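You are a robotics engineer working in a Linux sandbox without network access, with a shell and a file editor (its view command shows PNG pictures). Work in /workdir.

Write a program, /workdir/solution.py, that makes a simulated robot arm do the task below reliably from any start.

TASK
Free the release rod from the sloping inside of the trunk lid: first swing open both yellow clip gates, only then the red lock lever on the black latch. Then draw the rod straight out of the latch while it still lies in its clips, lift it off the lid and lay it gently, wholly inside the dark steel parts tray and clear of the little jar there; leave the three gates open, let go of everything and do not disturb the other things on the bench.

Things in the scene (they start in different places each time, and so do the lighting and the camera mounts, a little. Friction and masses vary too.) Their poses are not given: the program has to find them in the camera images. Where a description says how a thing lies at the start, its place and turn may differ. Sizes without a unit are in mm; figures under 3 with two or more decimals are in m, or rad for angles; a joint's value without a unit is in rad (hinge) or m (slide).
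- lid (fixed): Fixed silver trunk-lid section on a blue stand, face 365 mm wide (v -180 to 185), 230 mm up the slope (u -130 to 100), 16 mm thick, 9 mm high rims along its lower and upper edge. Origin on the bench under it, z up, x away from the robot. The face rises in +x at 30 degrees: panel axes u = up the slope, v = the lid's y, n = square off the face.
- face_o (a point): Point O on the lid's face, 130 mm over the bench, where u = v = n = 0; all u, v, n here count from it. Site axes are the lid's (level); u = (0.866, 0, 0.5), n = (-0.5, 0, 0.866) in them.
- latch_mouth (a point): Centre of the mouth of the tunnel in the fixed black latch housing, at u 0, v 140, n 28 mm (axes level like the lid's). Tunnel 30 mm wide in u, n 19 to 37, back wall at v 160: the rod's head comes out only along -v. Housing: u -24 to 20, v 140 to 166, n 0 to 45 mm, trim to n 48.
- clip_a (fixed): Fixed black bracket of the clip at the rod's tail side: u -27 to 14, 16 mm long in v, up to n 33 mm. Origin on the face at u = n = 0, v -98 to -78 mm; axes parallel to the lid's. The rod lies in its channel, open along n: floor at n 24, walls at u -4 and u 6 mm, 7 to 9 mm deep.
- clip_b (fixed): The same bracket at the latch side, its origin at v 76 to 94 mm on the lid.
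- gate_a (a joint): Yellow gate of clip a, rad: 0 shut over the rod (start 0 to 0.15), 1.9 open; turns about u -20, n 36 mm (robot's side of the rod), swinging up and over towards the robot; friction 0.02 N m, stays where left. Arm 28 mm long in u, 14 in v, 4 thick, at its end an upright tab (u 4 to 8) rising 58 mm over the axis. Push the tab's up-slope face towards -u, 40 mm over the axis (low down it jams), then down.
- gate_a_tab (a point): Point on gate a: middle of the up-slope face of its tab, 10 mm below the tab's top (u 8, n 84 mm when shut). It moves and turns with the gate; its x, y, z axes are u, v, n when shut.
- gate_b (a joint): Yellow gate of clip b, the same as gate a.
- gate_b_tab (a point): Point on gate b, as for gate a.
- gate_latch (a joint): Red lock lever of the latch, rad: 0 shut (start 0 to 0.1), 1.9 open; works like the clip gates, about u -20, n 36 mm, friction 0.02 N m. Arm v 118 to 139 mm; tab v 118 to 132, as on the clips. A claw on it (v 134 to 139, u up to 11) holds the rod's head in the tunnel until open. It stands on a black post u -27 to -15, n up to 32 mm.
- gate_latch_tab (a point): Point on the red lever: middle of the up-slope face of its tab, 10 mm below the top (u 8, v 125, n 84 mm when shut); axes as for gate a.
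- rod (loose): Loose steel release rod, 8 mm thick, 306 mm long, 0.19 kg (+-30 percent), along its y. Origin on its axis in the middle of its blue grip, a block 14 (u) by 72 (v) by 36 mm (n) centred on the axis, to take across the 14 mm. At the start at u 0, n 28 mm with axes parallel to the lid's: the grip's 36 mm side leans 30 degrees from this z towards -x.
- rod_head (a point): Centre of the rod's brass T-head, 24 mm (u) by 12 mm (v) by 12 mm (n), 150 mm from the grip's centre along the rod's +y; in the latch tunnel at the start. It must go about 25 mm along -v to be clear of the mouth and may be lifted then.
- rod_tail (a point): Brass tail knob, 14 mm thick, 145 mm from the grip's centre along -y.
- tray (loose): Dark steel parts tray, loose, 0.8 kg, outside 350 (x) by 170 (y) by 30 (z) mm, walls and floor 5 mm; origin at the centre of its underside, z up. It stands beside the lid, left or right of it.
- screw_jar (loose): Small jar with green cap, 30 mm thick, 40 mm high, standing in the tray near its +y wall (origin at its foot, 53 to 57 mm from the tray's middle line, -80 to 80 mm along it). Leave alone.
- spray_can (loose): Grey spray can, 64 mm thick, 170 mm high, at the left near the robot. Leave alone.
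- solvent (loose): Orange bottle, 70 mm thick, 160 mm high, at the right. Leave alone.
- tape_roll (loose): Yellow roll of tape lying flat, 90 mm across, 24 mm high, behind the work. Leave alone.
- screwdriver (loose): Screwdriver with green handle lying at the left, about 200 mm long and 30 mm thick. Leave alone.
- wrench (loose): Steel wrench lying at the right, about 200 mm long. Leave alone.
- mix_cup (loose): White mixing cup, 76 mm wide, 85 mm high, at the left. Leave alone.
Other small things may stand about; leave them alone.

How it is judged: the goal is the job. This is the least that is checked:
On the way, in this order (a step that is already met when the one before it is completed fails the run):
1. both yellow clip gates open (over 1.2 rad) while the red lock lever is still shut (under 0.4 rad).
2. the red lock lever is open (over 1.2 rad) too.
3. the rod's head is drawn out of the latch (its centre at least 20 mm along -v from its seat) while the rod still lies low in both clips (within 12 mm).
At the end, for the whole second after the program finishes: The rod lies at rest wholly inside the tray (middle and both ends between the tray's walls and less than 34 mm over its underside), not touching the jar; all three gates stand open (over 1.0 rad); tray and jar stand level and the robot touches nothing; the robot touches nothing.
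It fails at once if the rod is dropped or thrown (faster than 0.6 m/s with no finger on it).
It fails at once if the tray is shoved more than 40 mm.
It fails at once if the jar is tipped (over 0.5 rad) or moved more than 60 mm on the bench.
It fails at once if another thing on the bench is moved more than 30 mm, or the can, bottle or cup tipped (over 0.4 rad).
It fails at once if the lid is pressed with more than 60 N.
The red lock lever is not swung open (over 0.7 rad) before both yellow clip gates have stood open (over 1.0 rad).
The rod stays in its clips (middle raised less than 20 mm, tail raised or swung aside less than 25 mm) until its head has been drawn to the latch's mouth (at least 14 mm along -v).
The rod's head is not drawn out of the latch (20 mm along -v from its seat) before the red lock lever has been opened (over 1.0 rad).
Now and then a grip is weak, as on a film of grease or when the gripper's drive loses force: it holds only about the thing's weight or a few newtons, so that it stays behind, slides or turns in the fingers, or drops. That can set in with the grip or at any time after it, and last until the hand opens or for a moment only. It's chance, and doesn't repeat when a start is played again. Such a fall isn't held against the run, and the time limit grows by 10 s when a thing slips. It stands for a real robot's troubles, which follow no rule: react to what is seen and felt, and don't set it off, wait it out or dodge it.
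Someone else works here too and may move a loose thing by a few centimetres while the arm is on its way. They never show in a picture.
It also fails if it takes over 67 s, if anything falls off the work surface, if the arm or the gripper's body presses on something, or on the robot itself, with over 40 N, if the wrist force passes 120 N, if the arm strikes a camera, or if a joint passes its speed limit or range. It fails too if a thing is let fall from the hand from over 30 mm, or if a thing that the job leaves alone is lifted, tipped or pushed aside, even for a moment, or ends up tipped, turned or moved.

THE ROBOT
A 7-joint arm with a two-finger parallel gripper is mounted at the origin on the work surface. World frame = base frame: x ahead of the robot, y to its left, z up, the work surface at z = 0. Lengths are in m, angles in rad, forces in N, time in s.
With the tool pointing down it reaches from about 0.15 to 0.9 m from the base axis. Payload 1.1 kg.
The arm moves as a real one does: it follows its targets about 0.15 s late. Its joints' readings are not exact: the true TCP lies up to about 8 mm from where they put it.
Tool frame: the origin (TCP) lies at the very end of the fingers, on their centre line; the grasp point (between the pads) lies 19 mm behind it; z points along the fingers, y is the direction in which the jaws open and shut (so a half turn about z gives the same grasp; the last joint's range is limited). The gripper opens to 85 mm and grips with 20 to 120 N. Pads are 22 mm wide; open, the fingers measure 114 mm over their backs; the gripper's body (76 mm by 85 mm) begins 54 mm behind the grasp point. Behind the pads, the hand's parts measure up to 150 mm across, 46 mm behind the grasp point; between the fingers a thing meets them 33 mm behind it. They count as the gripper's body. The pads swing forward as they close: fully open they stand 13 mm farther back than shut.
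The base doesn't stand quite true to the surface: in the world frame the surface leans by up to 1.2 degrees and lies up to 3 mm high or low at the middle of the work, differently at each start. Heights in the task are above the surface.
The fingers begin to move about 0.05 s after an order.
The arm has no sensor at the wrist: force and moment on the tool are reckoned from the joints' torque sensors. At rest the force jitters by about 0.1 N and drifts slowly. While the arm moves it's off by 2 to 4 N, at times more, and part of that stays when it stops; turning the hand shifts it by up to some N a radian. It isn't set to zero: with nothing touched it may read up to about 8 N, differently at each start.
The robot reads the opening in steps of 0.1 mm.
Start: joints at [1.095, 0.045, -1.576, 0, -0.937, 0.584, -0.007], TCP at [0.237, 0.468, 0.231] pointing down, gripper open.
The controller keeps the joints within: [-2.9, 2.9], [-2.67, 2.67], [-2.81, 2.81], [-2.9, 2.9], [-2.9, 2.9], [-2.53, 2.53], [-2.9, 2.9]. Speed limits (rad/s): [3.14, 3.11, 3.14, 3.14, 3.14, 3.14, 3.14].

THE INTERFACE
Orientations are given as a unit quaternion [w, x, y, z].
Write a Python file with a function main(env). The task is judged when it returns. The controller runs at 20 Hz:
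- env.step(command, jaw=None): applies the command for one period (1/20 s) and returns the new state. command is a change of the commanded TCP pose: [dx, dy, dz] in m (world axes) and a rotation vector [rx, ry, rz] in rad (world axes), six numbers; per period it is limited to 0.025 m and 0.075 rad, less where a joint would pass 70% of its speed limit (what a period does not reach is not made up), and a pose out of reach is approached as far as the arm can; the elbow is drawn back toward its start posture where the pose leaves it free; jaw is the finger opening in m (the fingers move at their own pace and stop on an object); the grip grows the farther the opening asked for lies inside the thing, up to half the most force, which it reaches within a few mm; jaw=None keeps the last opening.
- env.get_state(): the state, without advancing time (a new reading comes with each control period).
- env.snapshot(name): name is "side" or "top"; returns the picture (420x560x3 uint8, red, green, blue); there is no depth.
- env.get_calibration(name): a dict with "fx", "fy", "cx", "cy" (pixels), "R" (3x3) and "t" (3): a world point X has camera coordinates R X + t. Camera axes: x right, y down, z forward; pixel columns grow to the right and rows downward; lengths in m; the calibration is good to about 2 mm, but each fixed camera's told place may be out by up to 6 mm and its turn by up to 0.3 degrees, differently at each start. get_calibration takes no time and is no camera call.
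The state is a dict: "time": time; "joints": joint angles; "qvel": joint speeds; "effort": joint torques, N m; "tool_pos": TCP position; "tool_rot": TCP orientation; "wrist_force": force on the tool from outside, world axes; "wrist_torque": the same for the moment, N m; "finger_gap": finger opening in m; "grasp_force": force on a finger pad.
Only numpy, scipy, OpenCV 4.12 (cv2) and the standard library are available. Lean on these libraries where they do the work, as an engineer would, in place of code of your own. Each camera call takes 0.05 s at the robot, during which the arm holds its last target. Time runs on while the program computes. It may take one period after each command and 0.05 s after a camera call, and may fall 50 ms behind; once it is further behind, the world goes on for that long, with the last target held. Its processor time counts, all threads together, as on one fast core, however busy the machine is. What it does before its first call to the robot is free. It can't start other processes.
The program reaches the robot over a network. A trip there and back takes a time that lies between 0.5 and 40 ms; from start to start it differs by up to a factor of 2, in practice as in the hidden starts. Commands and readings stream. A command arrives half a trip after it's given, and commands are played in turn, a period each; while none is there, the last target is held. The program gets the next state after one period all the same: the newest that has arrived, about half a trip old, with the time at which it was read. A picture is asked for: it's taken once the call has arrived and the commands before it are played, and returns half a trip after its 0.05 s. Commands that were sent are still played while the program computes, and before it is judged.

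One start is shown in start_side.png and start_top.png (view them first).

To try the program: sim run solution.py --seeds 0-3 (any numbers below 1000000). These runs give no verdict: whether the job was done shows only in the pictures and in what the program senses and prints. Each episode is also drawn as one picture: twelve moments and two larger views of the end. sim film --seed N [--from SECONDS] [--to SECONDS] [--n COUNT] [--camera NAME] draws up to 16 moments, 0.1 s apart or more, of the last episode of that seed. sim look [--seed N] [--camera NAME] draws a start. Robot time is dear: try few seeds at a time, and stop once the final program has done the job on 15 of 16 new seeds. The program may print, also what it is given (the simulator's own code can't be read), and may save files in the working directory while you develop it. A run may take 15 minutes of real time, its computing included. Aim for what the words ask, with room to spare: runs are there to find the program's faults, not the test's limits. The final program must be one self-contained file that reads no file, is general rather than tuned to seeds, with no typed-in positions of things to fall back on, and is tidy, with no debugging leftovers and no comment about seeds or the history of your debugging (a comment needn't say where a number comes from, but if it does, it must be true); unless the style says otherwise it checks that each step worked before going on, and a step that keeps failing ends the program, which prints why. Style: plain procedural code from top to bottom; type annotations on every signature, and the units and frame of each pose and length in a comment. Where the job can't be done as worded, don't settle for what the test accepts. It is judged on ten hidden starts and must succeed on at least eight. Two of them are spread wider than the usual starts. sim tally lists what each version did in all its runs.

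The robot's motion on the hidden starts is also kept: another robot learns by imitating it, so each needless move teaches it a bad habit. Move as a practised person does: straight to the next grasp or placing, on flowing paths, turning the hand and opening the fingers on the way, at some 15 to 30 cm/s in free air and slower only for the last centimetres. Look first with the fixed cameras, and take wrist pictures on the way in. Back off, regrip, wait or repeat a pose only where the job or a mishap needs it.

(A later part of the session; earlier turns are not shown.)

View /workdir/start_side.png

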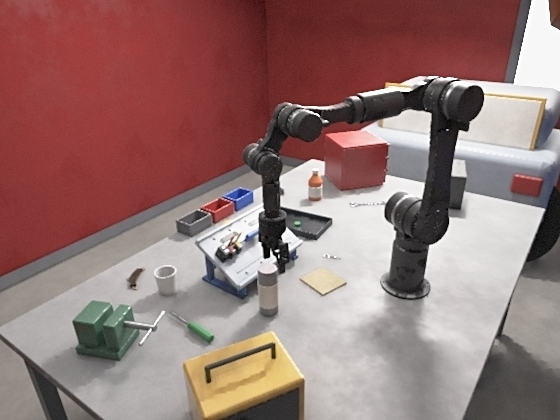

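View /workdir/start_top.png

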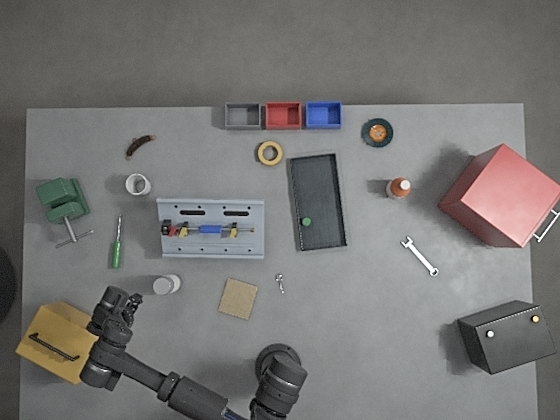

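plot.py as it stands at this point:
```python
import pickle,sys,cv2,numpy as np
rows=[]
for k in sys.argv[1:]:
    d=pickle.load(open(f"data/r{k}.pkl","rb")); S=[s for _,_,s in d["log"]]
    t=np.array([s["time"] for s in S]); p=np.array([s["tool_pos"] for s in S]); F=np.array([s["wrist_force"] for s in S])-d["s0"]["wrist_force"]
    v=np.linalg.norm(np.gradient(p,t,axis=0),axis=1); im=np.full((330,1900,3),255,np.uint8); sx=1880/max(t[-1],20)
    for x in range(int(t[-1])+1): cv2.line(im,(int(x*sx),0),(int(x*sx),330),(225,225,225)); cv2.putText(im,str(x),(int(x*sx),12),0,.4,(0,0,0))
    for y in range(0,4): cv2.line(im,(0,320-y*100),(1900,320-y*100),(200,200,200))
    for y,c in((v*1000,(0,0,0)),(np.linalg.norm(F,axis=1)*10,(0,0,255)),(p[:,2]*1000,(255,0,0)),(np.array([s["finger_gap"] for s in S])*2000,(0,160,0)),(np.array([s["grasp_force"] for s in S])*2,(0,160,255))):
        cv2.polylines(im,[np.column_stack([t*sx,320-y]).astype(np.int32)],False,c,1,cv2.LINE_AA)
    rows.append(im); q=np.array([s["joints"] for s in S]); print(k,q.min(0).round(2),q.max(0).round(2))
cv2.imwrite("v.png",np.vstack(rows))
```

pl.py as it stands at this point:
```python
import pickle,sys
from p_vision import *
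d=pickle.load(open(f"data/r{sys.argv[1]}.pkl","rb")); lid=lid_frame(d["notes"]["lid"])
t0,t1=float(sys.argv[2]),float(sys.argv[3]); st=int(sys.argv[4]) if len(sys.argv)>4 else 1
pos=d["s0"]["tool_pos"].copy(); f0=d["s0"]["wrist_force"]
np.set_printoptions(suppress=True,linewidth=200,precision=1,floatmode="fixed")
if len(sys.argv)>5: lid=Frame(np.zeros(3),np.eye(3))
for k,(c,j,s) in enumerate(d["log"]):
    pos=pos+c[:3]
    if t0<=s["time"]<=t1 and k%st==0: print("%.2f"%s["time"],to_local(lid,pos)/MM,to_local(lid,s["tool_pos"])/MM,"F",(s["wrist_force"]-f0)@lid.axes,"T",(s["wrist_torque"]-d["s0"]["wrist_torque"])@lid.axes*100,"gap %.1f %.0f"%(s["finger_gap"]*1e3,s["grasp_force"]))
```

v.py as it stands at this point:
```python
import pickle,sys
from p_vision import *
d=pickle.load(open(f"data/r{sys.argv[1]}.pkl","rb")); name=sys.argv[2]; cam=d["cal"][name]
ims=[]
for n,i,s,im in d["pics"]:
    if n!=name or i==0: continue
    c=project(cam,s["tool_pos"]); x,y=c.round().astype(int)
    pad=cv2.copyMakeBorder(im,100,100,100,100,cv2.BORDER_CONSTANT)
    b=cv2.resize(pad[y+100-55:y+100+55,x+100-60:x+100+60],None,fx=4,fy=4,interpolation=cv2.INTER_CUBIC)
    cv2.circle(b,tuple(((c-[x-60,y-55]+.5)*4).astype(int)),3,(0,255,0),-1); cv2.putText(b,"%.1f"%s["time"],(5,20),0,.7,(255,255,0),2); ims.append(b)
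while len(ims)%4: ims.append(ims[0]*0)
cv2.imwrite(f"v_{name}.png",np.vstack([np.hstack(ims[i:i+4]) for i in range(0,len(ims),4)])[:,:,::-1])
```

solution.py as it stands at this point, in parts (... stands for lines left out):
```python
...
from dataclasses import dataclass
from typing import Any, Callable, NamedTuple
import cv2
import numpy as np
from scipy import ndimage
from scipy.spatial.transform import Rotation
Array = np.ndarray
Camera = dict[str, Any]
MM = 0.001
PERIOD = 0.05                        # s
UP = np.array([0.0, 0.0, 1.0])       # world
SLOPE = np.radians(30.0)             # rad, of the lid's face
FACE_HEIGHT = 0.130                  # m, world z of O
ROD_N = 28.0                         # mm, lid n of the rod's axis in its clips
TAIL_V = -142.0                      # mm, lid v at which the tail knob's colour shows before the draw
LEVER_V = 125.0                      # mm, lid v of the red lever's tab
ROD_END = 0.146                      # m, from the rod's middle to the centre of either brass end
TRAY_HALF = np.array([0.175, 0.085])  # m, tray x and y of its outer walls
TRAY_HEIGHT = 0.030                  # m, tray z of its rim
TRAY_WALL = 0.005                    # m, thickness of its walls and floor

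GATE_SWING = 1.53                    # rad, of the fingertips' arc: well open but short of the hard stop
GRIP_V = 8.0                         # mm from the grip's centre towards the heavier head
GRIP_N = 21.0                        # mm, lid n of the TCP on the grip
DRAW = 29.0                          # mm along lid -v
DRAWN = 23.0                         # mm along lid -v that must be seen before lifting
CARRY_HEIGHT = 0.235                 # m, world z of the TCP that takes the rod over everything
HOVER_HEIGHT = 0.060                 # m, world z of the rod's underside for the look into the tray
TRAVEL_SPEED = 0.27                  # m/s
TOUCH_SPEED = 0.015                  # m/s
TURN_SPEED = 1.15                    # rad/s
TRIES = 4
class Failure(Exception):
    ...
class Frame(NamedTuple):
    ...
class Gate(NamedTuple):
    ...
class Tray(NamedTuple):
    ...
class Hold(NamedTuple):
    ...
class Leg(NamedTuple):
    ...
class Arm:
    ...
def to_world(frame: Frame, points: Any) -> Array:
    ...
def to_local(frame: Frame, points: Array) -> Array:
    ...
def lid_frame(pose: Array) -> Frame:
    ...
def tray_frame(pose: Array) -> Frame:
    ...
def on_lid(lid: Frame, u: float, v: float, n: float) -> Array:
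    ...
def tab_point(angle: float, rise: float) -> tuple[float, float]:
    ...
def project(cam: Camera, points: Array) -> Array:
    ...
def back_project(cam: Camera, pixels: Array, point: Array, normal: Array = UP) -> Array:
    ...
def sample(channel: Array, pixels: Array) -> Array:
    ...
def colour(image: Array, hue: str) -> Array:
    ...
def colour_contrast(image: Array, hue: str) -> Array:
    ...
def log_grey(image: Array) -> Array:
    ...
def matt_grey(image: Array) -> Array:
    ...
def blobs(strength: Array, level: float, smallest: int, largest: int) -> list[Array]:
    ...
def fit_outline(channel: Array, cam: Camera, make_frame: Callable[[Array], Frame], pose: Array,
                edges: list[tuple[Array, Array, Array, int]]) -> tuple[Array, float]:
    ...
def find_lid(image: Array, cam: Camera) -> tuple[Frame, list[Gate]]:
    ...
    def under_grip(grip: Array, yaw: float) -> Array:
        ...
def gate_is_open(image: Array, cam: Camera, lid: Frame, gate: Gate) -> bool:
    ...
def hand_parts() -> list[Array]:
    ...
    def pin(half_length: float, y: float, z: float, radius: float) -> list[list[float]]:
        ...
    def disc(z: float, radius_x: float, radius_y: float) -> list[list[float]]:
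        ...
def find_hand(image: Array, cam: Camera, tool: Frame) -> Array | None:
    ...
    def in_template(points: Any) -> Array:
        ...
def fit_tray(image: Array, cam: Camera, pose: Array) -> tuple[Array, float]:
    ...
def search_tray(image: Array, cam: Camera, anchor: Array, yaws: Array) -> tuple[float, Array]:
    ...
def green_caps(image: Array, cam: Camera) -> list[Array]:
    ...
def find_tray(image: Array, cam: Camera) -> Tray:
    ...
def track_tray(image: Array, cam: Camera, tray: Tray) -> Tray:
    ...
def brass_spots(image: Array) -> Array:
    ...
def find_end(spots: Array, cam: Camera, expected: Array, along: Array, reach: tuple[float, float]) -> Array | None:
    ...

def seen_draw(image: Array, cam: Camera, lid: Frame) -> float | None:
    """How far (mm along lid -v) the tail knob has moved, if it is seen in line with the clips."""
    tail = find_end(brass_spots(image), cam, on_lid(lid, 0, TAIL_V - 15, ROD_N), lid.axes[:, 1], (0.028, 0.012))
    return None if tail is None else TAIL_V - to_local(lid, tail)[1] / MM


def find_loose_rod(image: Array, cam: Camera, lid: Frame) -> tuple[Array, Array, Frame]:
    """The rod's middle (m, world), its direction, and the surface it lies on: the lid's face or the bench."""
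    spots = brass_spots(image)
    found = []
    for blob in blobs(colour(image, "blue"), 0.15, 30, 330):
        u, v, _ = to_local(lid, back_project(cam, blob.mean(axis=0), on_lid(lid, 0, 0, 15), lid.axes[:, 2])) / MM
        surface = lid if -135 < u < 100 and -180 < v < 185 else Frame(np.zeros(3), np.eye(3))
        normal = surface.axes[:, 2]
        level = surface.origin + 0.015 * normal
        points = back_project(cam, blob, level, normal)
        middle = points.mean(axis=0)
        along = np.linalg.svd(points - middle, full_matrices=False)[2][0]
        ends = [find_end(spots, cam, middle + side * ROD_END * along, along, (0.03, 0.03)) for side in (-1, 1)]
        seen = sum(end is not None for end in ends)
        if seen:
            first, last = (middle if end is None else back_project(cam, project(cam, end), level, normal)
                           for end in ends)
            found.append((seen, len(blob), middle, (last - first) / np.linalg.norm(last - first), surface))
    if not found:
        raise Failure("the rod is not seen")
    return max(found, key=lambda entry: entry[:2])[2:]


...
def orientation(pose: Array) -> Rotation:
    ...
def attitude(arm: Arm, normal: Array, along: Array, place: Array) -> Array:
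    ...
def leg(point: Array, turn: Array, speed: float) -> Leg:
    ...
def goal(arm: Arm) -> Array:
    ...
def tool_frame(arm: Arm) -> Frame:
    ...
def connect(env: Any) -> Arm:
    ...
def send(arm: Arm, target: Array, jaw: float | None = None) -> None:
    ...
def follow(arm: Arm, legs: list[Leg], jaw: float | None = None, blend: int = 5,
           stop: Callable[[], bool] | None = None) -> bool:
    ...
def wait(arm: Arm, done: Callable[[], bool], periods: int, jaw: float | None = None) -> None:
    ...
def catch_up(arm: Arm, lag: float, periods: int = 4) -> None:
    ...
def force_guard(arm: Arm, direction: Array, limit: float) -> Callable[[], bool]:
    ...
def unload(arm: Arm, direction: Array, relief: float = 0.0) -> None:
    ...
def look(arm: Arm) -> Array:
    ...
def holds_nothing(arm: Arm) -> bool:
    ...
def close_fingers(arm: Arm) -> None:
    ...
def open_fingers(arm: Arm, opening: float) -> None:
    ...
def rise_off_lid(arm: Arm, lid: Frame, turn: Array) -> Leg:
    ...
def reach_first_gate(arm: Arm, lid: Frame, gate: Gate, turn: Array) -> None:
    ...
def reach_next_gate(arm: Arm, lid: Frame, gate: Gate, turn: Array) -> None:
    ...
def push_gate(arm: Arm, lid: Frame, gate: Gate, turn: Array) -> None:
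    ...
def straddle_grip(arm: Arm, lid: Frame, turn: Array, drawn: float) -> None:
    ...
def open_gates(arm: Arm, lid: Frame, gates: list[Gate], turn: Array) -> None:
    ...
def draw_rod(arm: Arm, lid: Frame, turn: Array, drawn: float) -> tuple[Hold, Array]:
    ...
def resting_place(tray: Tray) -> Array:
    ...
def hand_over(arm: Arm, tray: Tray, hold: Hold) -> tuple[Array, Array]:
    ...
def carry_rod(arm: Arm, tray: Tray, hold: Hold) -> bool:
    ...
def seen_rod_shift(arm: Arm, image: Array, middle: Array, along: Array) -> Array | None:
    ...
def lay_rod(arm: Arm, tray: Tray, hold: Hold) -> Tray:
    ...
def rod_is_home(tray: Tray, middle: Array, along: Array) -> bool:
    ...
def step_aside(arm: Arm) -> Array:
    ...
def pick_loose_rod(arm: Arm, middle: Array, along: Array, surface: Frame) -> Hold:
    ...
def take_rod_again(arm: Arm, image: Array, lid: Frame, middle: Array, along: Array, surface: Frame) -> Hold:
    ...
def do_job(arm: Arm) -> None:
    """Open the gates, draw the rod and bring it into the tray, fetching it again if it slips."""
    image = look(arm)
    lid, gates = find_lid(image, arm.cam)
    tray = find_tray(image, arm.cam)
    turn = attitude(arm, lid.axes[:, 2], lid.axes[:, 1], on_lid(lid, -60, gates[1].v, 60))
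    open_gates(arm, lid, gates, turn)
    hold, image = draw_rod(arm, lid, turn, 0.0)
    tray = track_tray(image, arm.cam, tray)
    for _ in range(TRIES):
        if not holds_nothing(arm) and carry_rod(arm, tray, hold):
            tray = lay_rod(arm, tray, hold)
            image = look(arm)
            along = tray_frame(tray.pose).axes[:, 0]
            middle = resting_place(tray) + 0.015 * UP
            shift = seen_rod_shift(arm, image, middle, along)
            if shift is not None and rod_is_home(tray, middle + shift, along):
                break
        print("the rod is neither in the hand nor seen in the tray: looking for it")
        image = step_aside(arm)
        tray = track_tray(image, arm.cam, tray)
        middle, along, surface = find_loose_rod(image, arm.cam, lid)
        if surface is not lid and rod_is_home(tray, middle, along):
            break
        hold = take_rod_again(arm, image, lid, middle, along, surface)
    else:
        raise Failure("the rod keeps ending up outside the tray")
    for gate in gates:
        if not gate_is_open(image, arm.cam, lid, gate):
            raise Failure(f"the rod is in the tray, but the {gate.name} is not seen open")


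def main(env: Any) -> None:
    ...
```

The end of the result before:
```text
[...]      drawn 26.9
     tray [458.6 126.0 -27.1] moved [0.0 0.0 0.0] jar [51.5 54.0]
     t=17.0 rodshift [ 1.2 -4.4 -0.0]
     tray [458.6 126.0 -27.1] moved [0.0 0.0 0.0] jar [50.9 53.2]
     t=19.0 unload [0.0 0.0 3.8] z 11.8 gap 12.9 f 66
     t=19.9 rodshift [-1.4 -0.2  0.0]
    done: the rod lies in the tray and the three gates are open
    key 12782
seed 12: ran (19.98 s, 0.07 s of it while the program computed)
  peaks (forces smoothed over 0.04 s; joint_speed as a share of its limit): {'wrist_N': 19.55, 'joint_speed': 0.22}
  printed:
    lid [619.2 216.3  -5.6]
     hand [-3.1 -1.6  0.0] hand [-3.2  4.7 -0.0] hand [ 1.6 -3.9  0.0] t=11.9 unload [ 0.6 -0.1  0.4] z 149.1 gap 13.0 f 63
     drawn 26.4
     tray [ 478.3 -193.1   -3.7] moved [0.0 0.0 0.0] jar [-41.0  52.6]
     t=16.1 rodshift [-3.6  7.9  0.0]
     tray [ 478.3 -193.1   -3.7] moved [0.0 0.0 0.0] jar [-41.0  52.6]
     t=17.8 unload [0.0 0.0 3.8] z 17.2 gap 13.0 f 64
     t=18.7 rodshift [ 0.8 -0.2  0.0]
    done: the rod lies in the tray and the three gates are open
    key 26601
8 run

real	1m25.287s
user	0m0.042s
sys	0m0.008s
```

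```bash
cd /workdir; sed -i 's/^DRAW = 29.0/DRAW = 30.0/' solution.py; cat > inject.py <<'E'

PLAN=%s
_step=_Env.step
def _st(s,c,jaw=None):
    if not hasattr(s,"k"): s.k=None; s.j=0.0
    if jaw is not None: s.j=jaw
    key="%%05d"%%(int(abs(s.e.get_calibration("top")["t"][0])*1e8)%%100000)
    a,n,w=PLAN[key]
    if s.k is None and s.log and s.log[-1][2]["grasp_force"]>40: s.k=0
    if s.k is not None:
        s.k+=1
        if s.k==a: print(" INJECT t=%%.1f"%%s.log[-1][2]["time"],s.log[-1][2]["tool_pos"]/MM)
        if a<=s.k<a+n: return _step(s,c,w)
        if s.k==a+n: return _step(s,c,s.j)
    return _step(s,c,jaw)
_Env.step=_st
_wrap("find_loose_rod",lambda r,i,c,lid: print(" loose",r[0]/MM,r[1]*100,r[2] is lid,to_local(lid,r[0])/MM))
E
mk(){ python3 -c "import sys;print(open('inject.py').read()%sys.argv[1])" "$1" | cat solution.py logwrap.py notes.py - > dev.py; }
mk '{"94898":(6,9,.018),"43439":(18,12,.02),"42238":(33,8,.02),"78431":(48,8,.02)}'; sim run dev.py --seeds 5-8
```

```text
seed 5: ran (22.06 s, 0.07 s of it while the program computed)
  peaks (forces smoothed over 0.04 s; joint_speed as a share of its limit): {'wrist_N': 16.46, 'joint_speed': 0.24}
  printed:
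    lid [538.6 289.7  -4.0]
     hand [-3.1 -1.5  0.0] hand [-3.9  0.0  0.0] hand [ 3.9 -3.1  0.0] t=11.5 unload [ 3.1 -0.2  1.8] z 150.9 gap 13.2 f 61
     INJECT t=11.7 [535.2 302.2 150.9]
     drawn 4.6
    the rod stayed behind, 5 mm out: gripping again
     t=13.5 unload [ 3.2 -0.2  1.9] z 151.1 gap 13.1 f 62
     drawn 27.8
     tray [ 527.4 -121.9    1.8] moved [0.0 0.0 0.0] jar [30.1 52.7]
     t=17.6 rodshift [-4.8  3.3 -0.0]
     tray [ 527.4 -121.9    1.8] moved [0.0 0.0 0.0] jar [30.1 52.7]
     t=19.9 unload [0.0 0.0 3.8] z 8.7 gap 13.1 f 64
     t=20.7 rodshift [-0.3  0.5  0.0]
    done: the rod lies in the tray and the three gates are open
    key 94898
seed 6: ran (20.48 s, 0.07 s of it while the program computed)
  peaks (forces smoothed over 0.04 s; joint_speed as a share of its limit): {'wrist_N': 52.45, 'joint_speed': 0.31}
  printed:
    lid [ 500.4 -261.7   -1.6]
     hand [-9.1 -1.6 -0.0] hand [ 0.8  0.0 -0.0] hand [ 0.8 -1.6 -0.0] t=13.1 unload [ 0.8 -0.0  0.5] z 149.5 gap 13.2 f 60
     INJECT t=13.9 [ 497.4 -274.0  149.0]
     drawn 27.6
     tray [499.0 136.4  -7.0] moved [0.0 0.0 0.0] jar [57.0 53.8]
     t=17.4 rodshift [ -2.6 -15.5  -0.0]
     tray [499.0 136.4  -7.0] moved [0.0 0.0 0.0] jar [56.8 54.1]
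     t=18.2 unload [ 0.0  0.0 10.9] z 39.4 gap 12.6 f 68
     t=19.2 rodshift [ 4.4 24.5  0.0]
    done: the rod lies in the tray and the three gates are open
    key 43439
seed 7: ran (27.31 s, 0.12 s of it while the program computed)
  peaks (forces smoothed over 0.04 s; joint_speed as a share of its limit): {'wrist_N': 52.75, 'joint_speed': 0.3}
  printed:
    lid [528.1 114.7  -4.7]
     hand [-7.5 -5.7 -0.0] hand [-1.7  3.9 -0.0] hand [ 0.9 -3.1 -0.0] t=11.7 unload [ 1.7 -0.1  1.0] z 150.0 gap 13.2 f 61
     drawn 27.1
     tray [ 502.1 -192.0   -7.5] moved [0.0 0.0 0.0] jar [19.5 53.9]
     INJECT t=13.3 [510.0  99.9 187.2]
    the rod is neither in the hand nor seen in the tray: looking for it
     tray [ 502.1 -192.0   -7.5] moved [0.0 0.0 0.0] jar [19.7 54.1]
     loose [518.2  69.7 143.8] [-21.2 -97.4  -7.6] True [  1.6 -45.6  15.0]
     drawn None
     t=19.3 unload [-6.2  0.5 10.8] z 133.1 gap 60.1 f 27
     t=20.0 unload [ 4.7 -1.2  2.8] z 143.6 gap 13.6 f 58
     t=23.1 rodshift [ 6.1  7.3 -0.0]
     tray [ 502.1 -192.0   -7.5] moved [0.0 0.0 0.0] jar [19.7 54.1]
     t=25.1 unload [0.0 0.0 4.2] z 5.8 gap 13.3 f 61
     t=25.9 rodshift [  1.0 -11.8   0.0]
    done: the rod lies in the tray and the three gates are open
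    key 42238
seed 8: ran (29.97 s, 0.12 s of it while the program computed)
  peaks (forces smoothed over 0.04 s; joint_speed as a share of its limit): {'wrist_N': 35.69, 'joint_speed': 0.3}
  printed:
    lid [ 512.2 -149.0    4.4]
     hand [-7.6 -0.9  0.0] hand [ 0.7  2.4 -0.0] hand [ 1.7 -3.9 -0.0] t=12.5 unload [1.0 0.1 0.6] z 149.7 gap 13.0 f 62
     drawn 28.3
     tray [623.9 176.8 -16.5] moved [0.0 0.0 0.0] jar [15.8 52.9]
     INJECT t=14.9 [552.6 -24.5 245.4]
    the rod is neither in the hand nor seen in the tray: looking for it
     tray [623.9 176.8 -16.5] moved [0.0 0.0 0.0] jar [16.3 52.9]
     loose [394.3 165.2  15.0] [-76.9  63.9   0.0] False [-138.4  322.4  -52.9]
     drawn None
     t=22.0 unload [ 0.0  0.0 12.5] z -2.7 gap 60.0 f 18
     t=22.7 unload [ 0.1  0.2 -0.0] z 5.7 gap 13.2 f 60
     t=26.0 rodshift [-3.7 -0.2 -0.0]
     tray [623.9 176.8 -16.5] moved [0.0 0.0 0.0] jar [16.3 52.9]
     t=27.7 unload [0.0 0.0 3.6] z 8.8 gap 13.2 f 62
     t=28.6 rodshift [1.9 2.2 0.0]
    done: the rod lies in the tray and the three gates are open
    key 78431
seed 5 drawn, picture: /workdir/pics/film_44_5.png
seed 6 drawn, picture: /workdir/pics/film_44_6.png
seed 7 drawn, picture: /workdir/pics/film_44_7.png
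seed 8 drawn, picture: /workdir/pics/film_44_8.png
4 run
```

View /workdir/pics/film_44_6.png

View /workdir/pics/film_44_8.png

```bash
cd /workdir; python3 plot.py 43439 42238 78431; python3 pl.py 43439 13.7 18.5 3 w; python3 v.py 43439 top; cp v_top.png v1.png;  python3 v.py 42238 top; python3 -c "
import cv2,numpy as np
cv2.imwrite('v_top.png',np.vstack([cv2.imread('v1.png')[440:],cv2.imread('v_top.png')[440:]]))"
```

View /workdir/v_top.png

View /workdir/v.png

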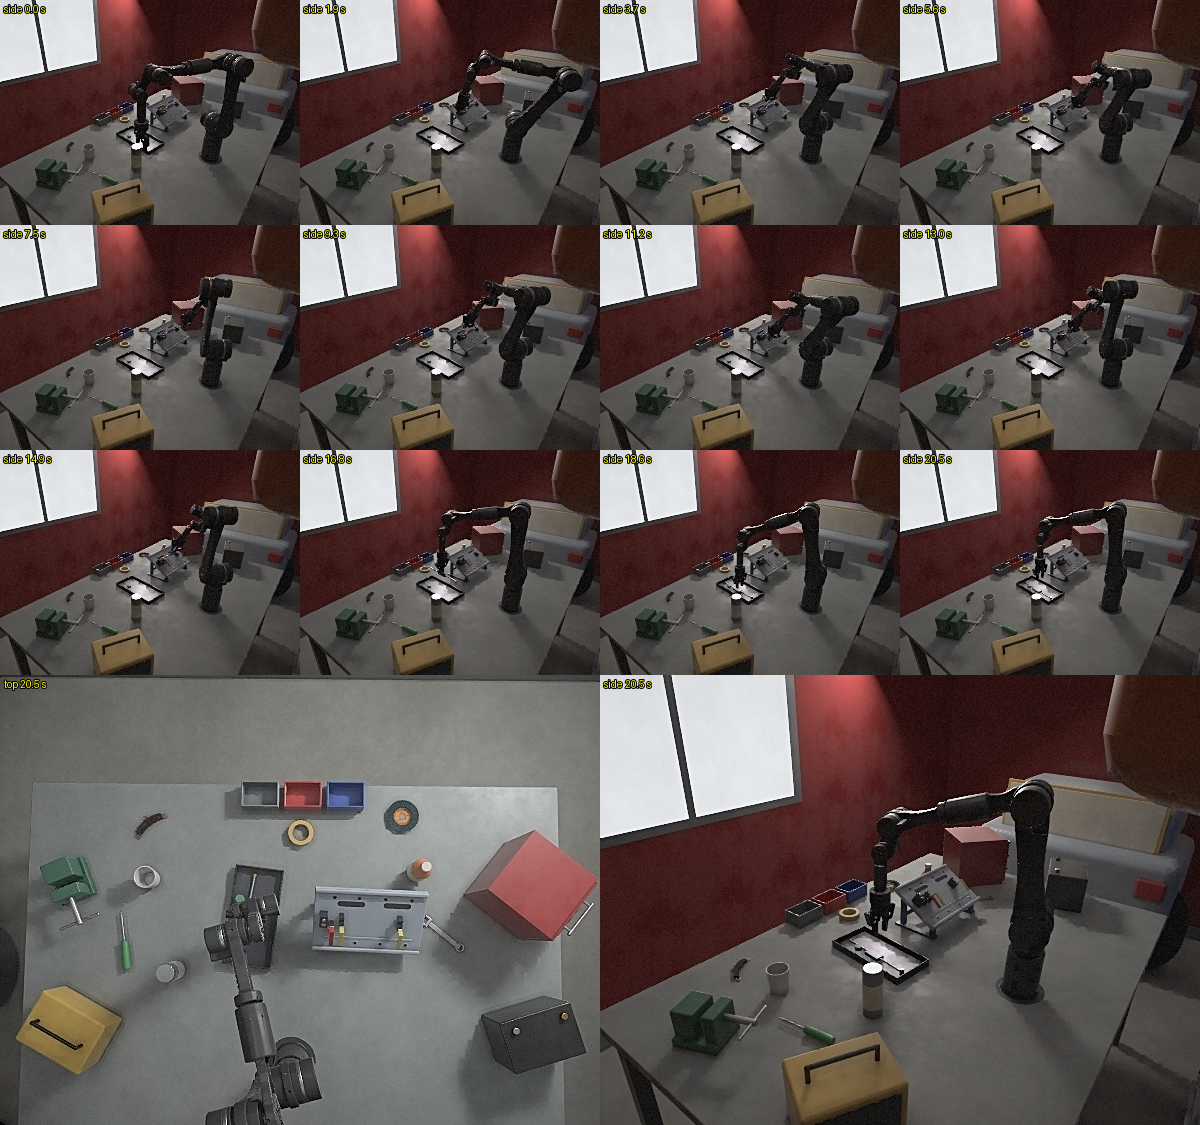

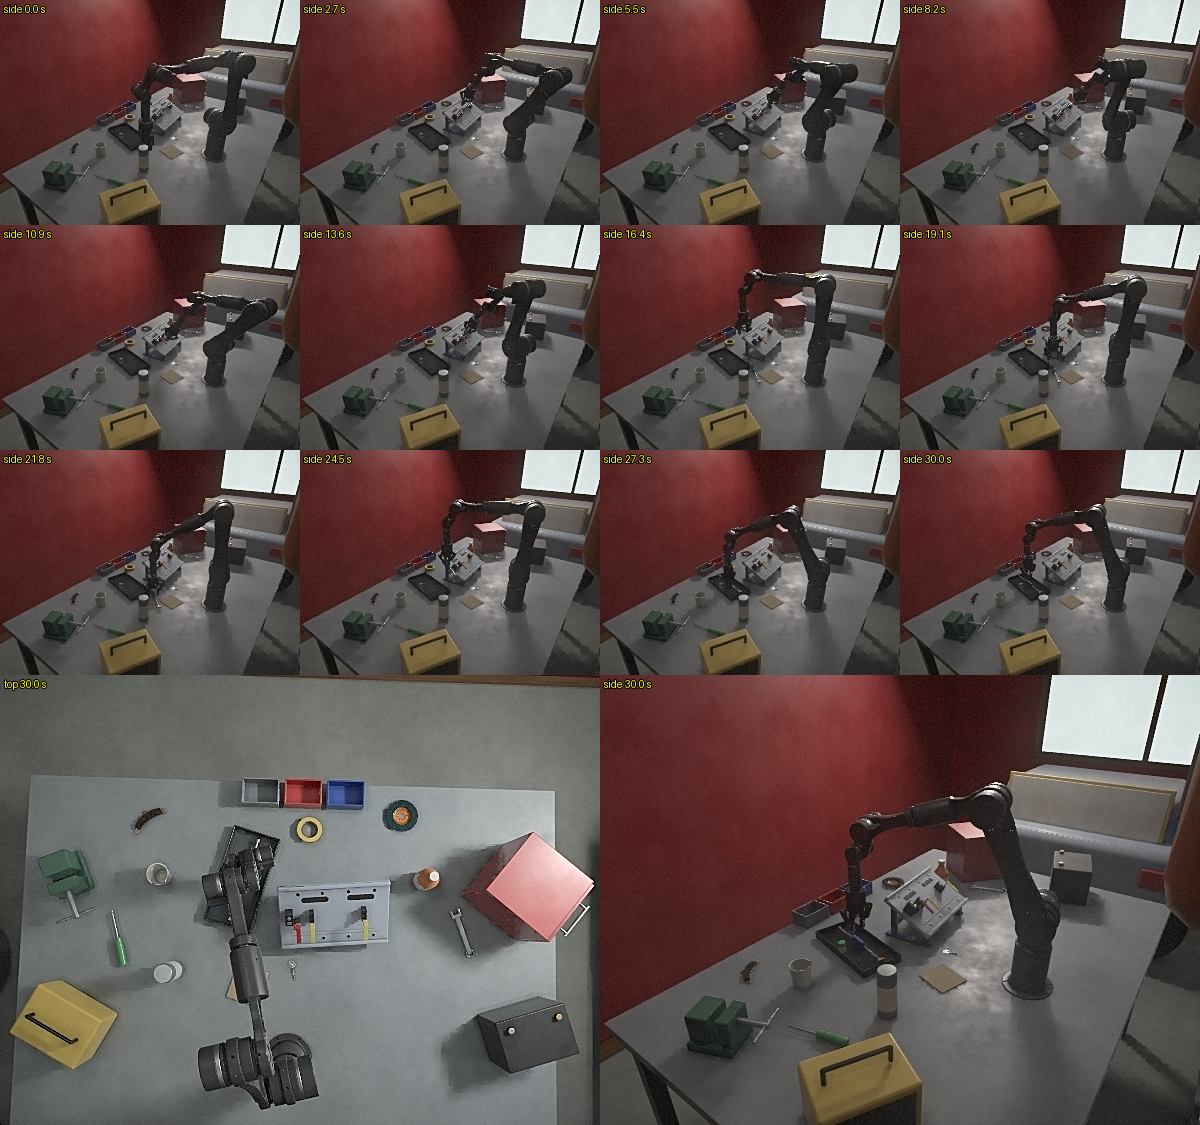

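```text
43439 [-1.03 -0.58 -2.27 -0.14 -1.05  0.09 -0.01] [ 1.09  0.23 -1.58  0.52 -0.71  0.58  1.08]
42238 [-0.39 -0.56 -2.29 -0.49 -1.22  0.04 -1.3 ] [ 1.09  0.31 -1.58  0.03 -0.69  0.59 -0.01]
78431 [-0.86 -0.63 -2.32 -0.14 -1.21  0.05 -0.01] [ 1.09  0.53 -1.32  0.49 -0.7   0.67  1.28]
13.78 [ 497.5 -281.0  150.6] [ 497.6 -268.8  149.0] F [-6.2 -8.1  7.4] T [-158.1   84.4   47.1] gap 13.2 60
13.93 [ 497.5 -281.2  150.6] [ 497.3 -275.9  149.0] F [-6.4 -9.1  7.1] T [-176.6   77.4   46.1] gap 13.2 60
14.18 [ 497.2 -281.2  151.2] [ 497.5 -279.0  149.3] F [-1.3 -9.9  0.3] T [-177.6   63.8   34.4] gap 20.0 0
14.32 [ 494.3 -281.1  156.2] [ 497.6 -280.4  150.7] F [-1.4 -9.2  0.0] T [-168.2   64.2   34.3] gap 20.0 0
14.47 [ 488.7 -281.0  166.5] [ 495.6 -280.4  153.1] F [-1.3 -9.7 -0.1] T [-170.1   68.4   34.9] gap 20.0 0
14.62 [ 484.2 -280.9  184.3] [ 490.7 -279.8  163.4] F [-2.4 -9.4  0.4] T [-158.6   86.2   44.2] gap 20.0 0
14.78 [ 483.0 -272.3  204.8] [ 485.5 -279.9  180.2] F [ -1.5 -10.4  -1.2] T [-174.3   81.4   30.5] gap 12.6 55
14.93 [ 484.2 -246.6  219.3] [ 482.8 -275.6  200.6] F [ -1.7 -10.1  -1.2] T [-163.5   82.4   28.4] gap 12.6 55
15.07 [ 486.0 -207.6  225.8] [ 484.1 -254.1  217.0] F [ -0.8 -10.7  -0.5] T [-179.3   65.9   28.3] gap 12.6 55
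15.22 [ 487.9 -167.5  231.6] [ 485.7 -217.9  225.4] F [  0.0 -10.2  -0.4] T [-179.7   61.2   49.3] gap 12.6 55
15.38 [ 489.8 -127.5  237.5] [ 487.6 -177.9  231.6] F [ 1.2 -8.3  0.1] T [-140.5   38.1   35.9] gap 12.6 55
15.53 [491.6 -87.5 241.4] [ 489.6 -137.9  238.0] F [ 0.1 -9.4 -0.7] T [-164.0   54.0   64.1] gap 12.6 55
15.68 [493.5 -47.4 240.3] [492.1 -98.1 245.2] F [ 1.3 -8.1  0.1] T [-138.3   30.4   53.3] gap 12.6 55
15.82 [495.4  -7.4 234.9] [494.1 -58.1 245.6] F [ 3.0 -8.6 -0.8] T [-146.5  -18.3   68.0] gap 12.6 55
15.97 [497.3  32.6 229.0] [496.0 -18.1 241.3] F [ 1.6 -8.3 -1.1] T [-141.4    1.3   75.4] gap 12.6 55
16.12 [499.2  72.6 223.1] [497.9  21.9 235.6] F [ 1.4 -7.0  0.5] T [-123.7   22.6   54.5] gap 12.6 55
16.27 [500.8 107.5 213.7] [499.9  61.8 229.8] F [ 2.3 -6.0 -1.4] T [-97.1 -15.6  54.9] gap 12.6 55
16.43 [501.6 125.5 192.9] [501.8  96.2 221.2] F [ 3.6 -5.3 -1.4] T [-83.5 -41.8  62.8] gap 12.6 55
16.57 [501.8 128.0 161.6] [502.2 118.1 203.3] F [ 1.9 -3.3 -2.4] T [-42.6 -33.1  24.1] gap 12.6 55
16.73 [501.8 128.0 128.6] [504.7 126.3 174.7] F [ 3.1 -6.1 -1.2] T [-95.7 -40.0  65.3] gap 12.6 55
16.88 [501.8 128.0  96.8] [502.5 127.0 138.8] F [ 1.9 -4.1 -1.3] T [-72.3 -20.0  29.3] gap 12.6 55
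17.02 [501.8 128.0  76.8] [501.9 127.4 105.7] F [ 3.0 -5.8 -2.7] T [-75.9 -49.8  59.4] gap 12.6 55
17.18 [501.8 128.0  71.0] [501.2 127.7  82.4] F [ 1.8 -4.3 -2.3] T [-70.9 -20.2  29.0] gap 12.6 55
17.43 [502.2 130.4  71.0] [502.2 128.3  72.5] F [ 2.0 -3.8 -1.8] T [-56.4 -25.5  22.5] gap 12.6 55
17.57 [504.4 143.4  66.5] [502.0 130.4  71.7] F [ 1.9 -4.9 -2.2] T [-58.7 -31.9  24.5] gap 12.6 55
17.73 [504.4 143.8  52.4] [502.0 140.1  66.5] F [ 1.8 -4.3 -1.6] T [-62.9 -25.7  32.5] gap 12.6 55
17.88 [504.4 143.8  43.8] [505.6 144.6  57.2] F [ 2.7 -4.6 -1.8] T [-68.0 -37.3  42.1] gap 12.6 55
18.02 [504.4 143.8  36.3] [506.1 144.8  47.7] F [ 1.5 -4.8 -2.5] T [-63.5 -26.0  28.6] gap 12.6 55
18.18 [504.4 143.8  29.0] [505.8 144.7  39.9] F [-1.5 -3.8 27.4] T [-65.2  75.6  24.4] gap 12.6 62
18.32 [504.4 143.8  39.9] [506.2 145.3  39.3] F [-4.1 -4.1 41.9] T [-77.3 122.8  20.8] gap 13.2 52
18.48 [504.4 143.8  39.9] [506.1 145.2  38.5] F [ 1.3 -4.4  0.4] T [-74.6 -12.0  25.0] gap 34.7 0
```

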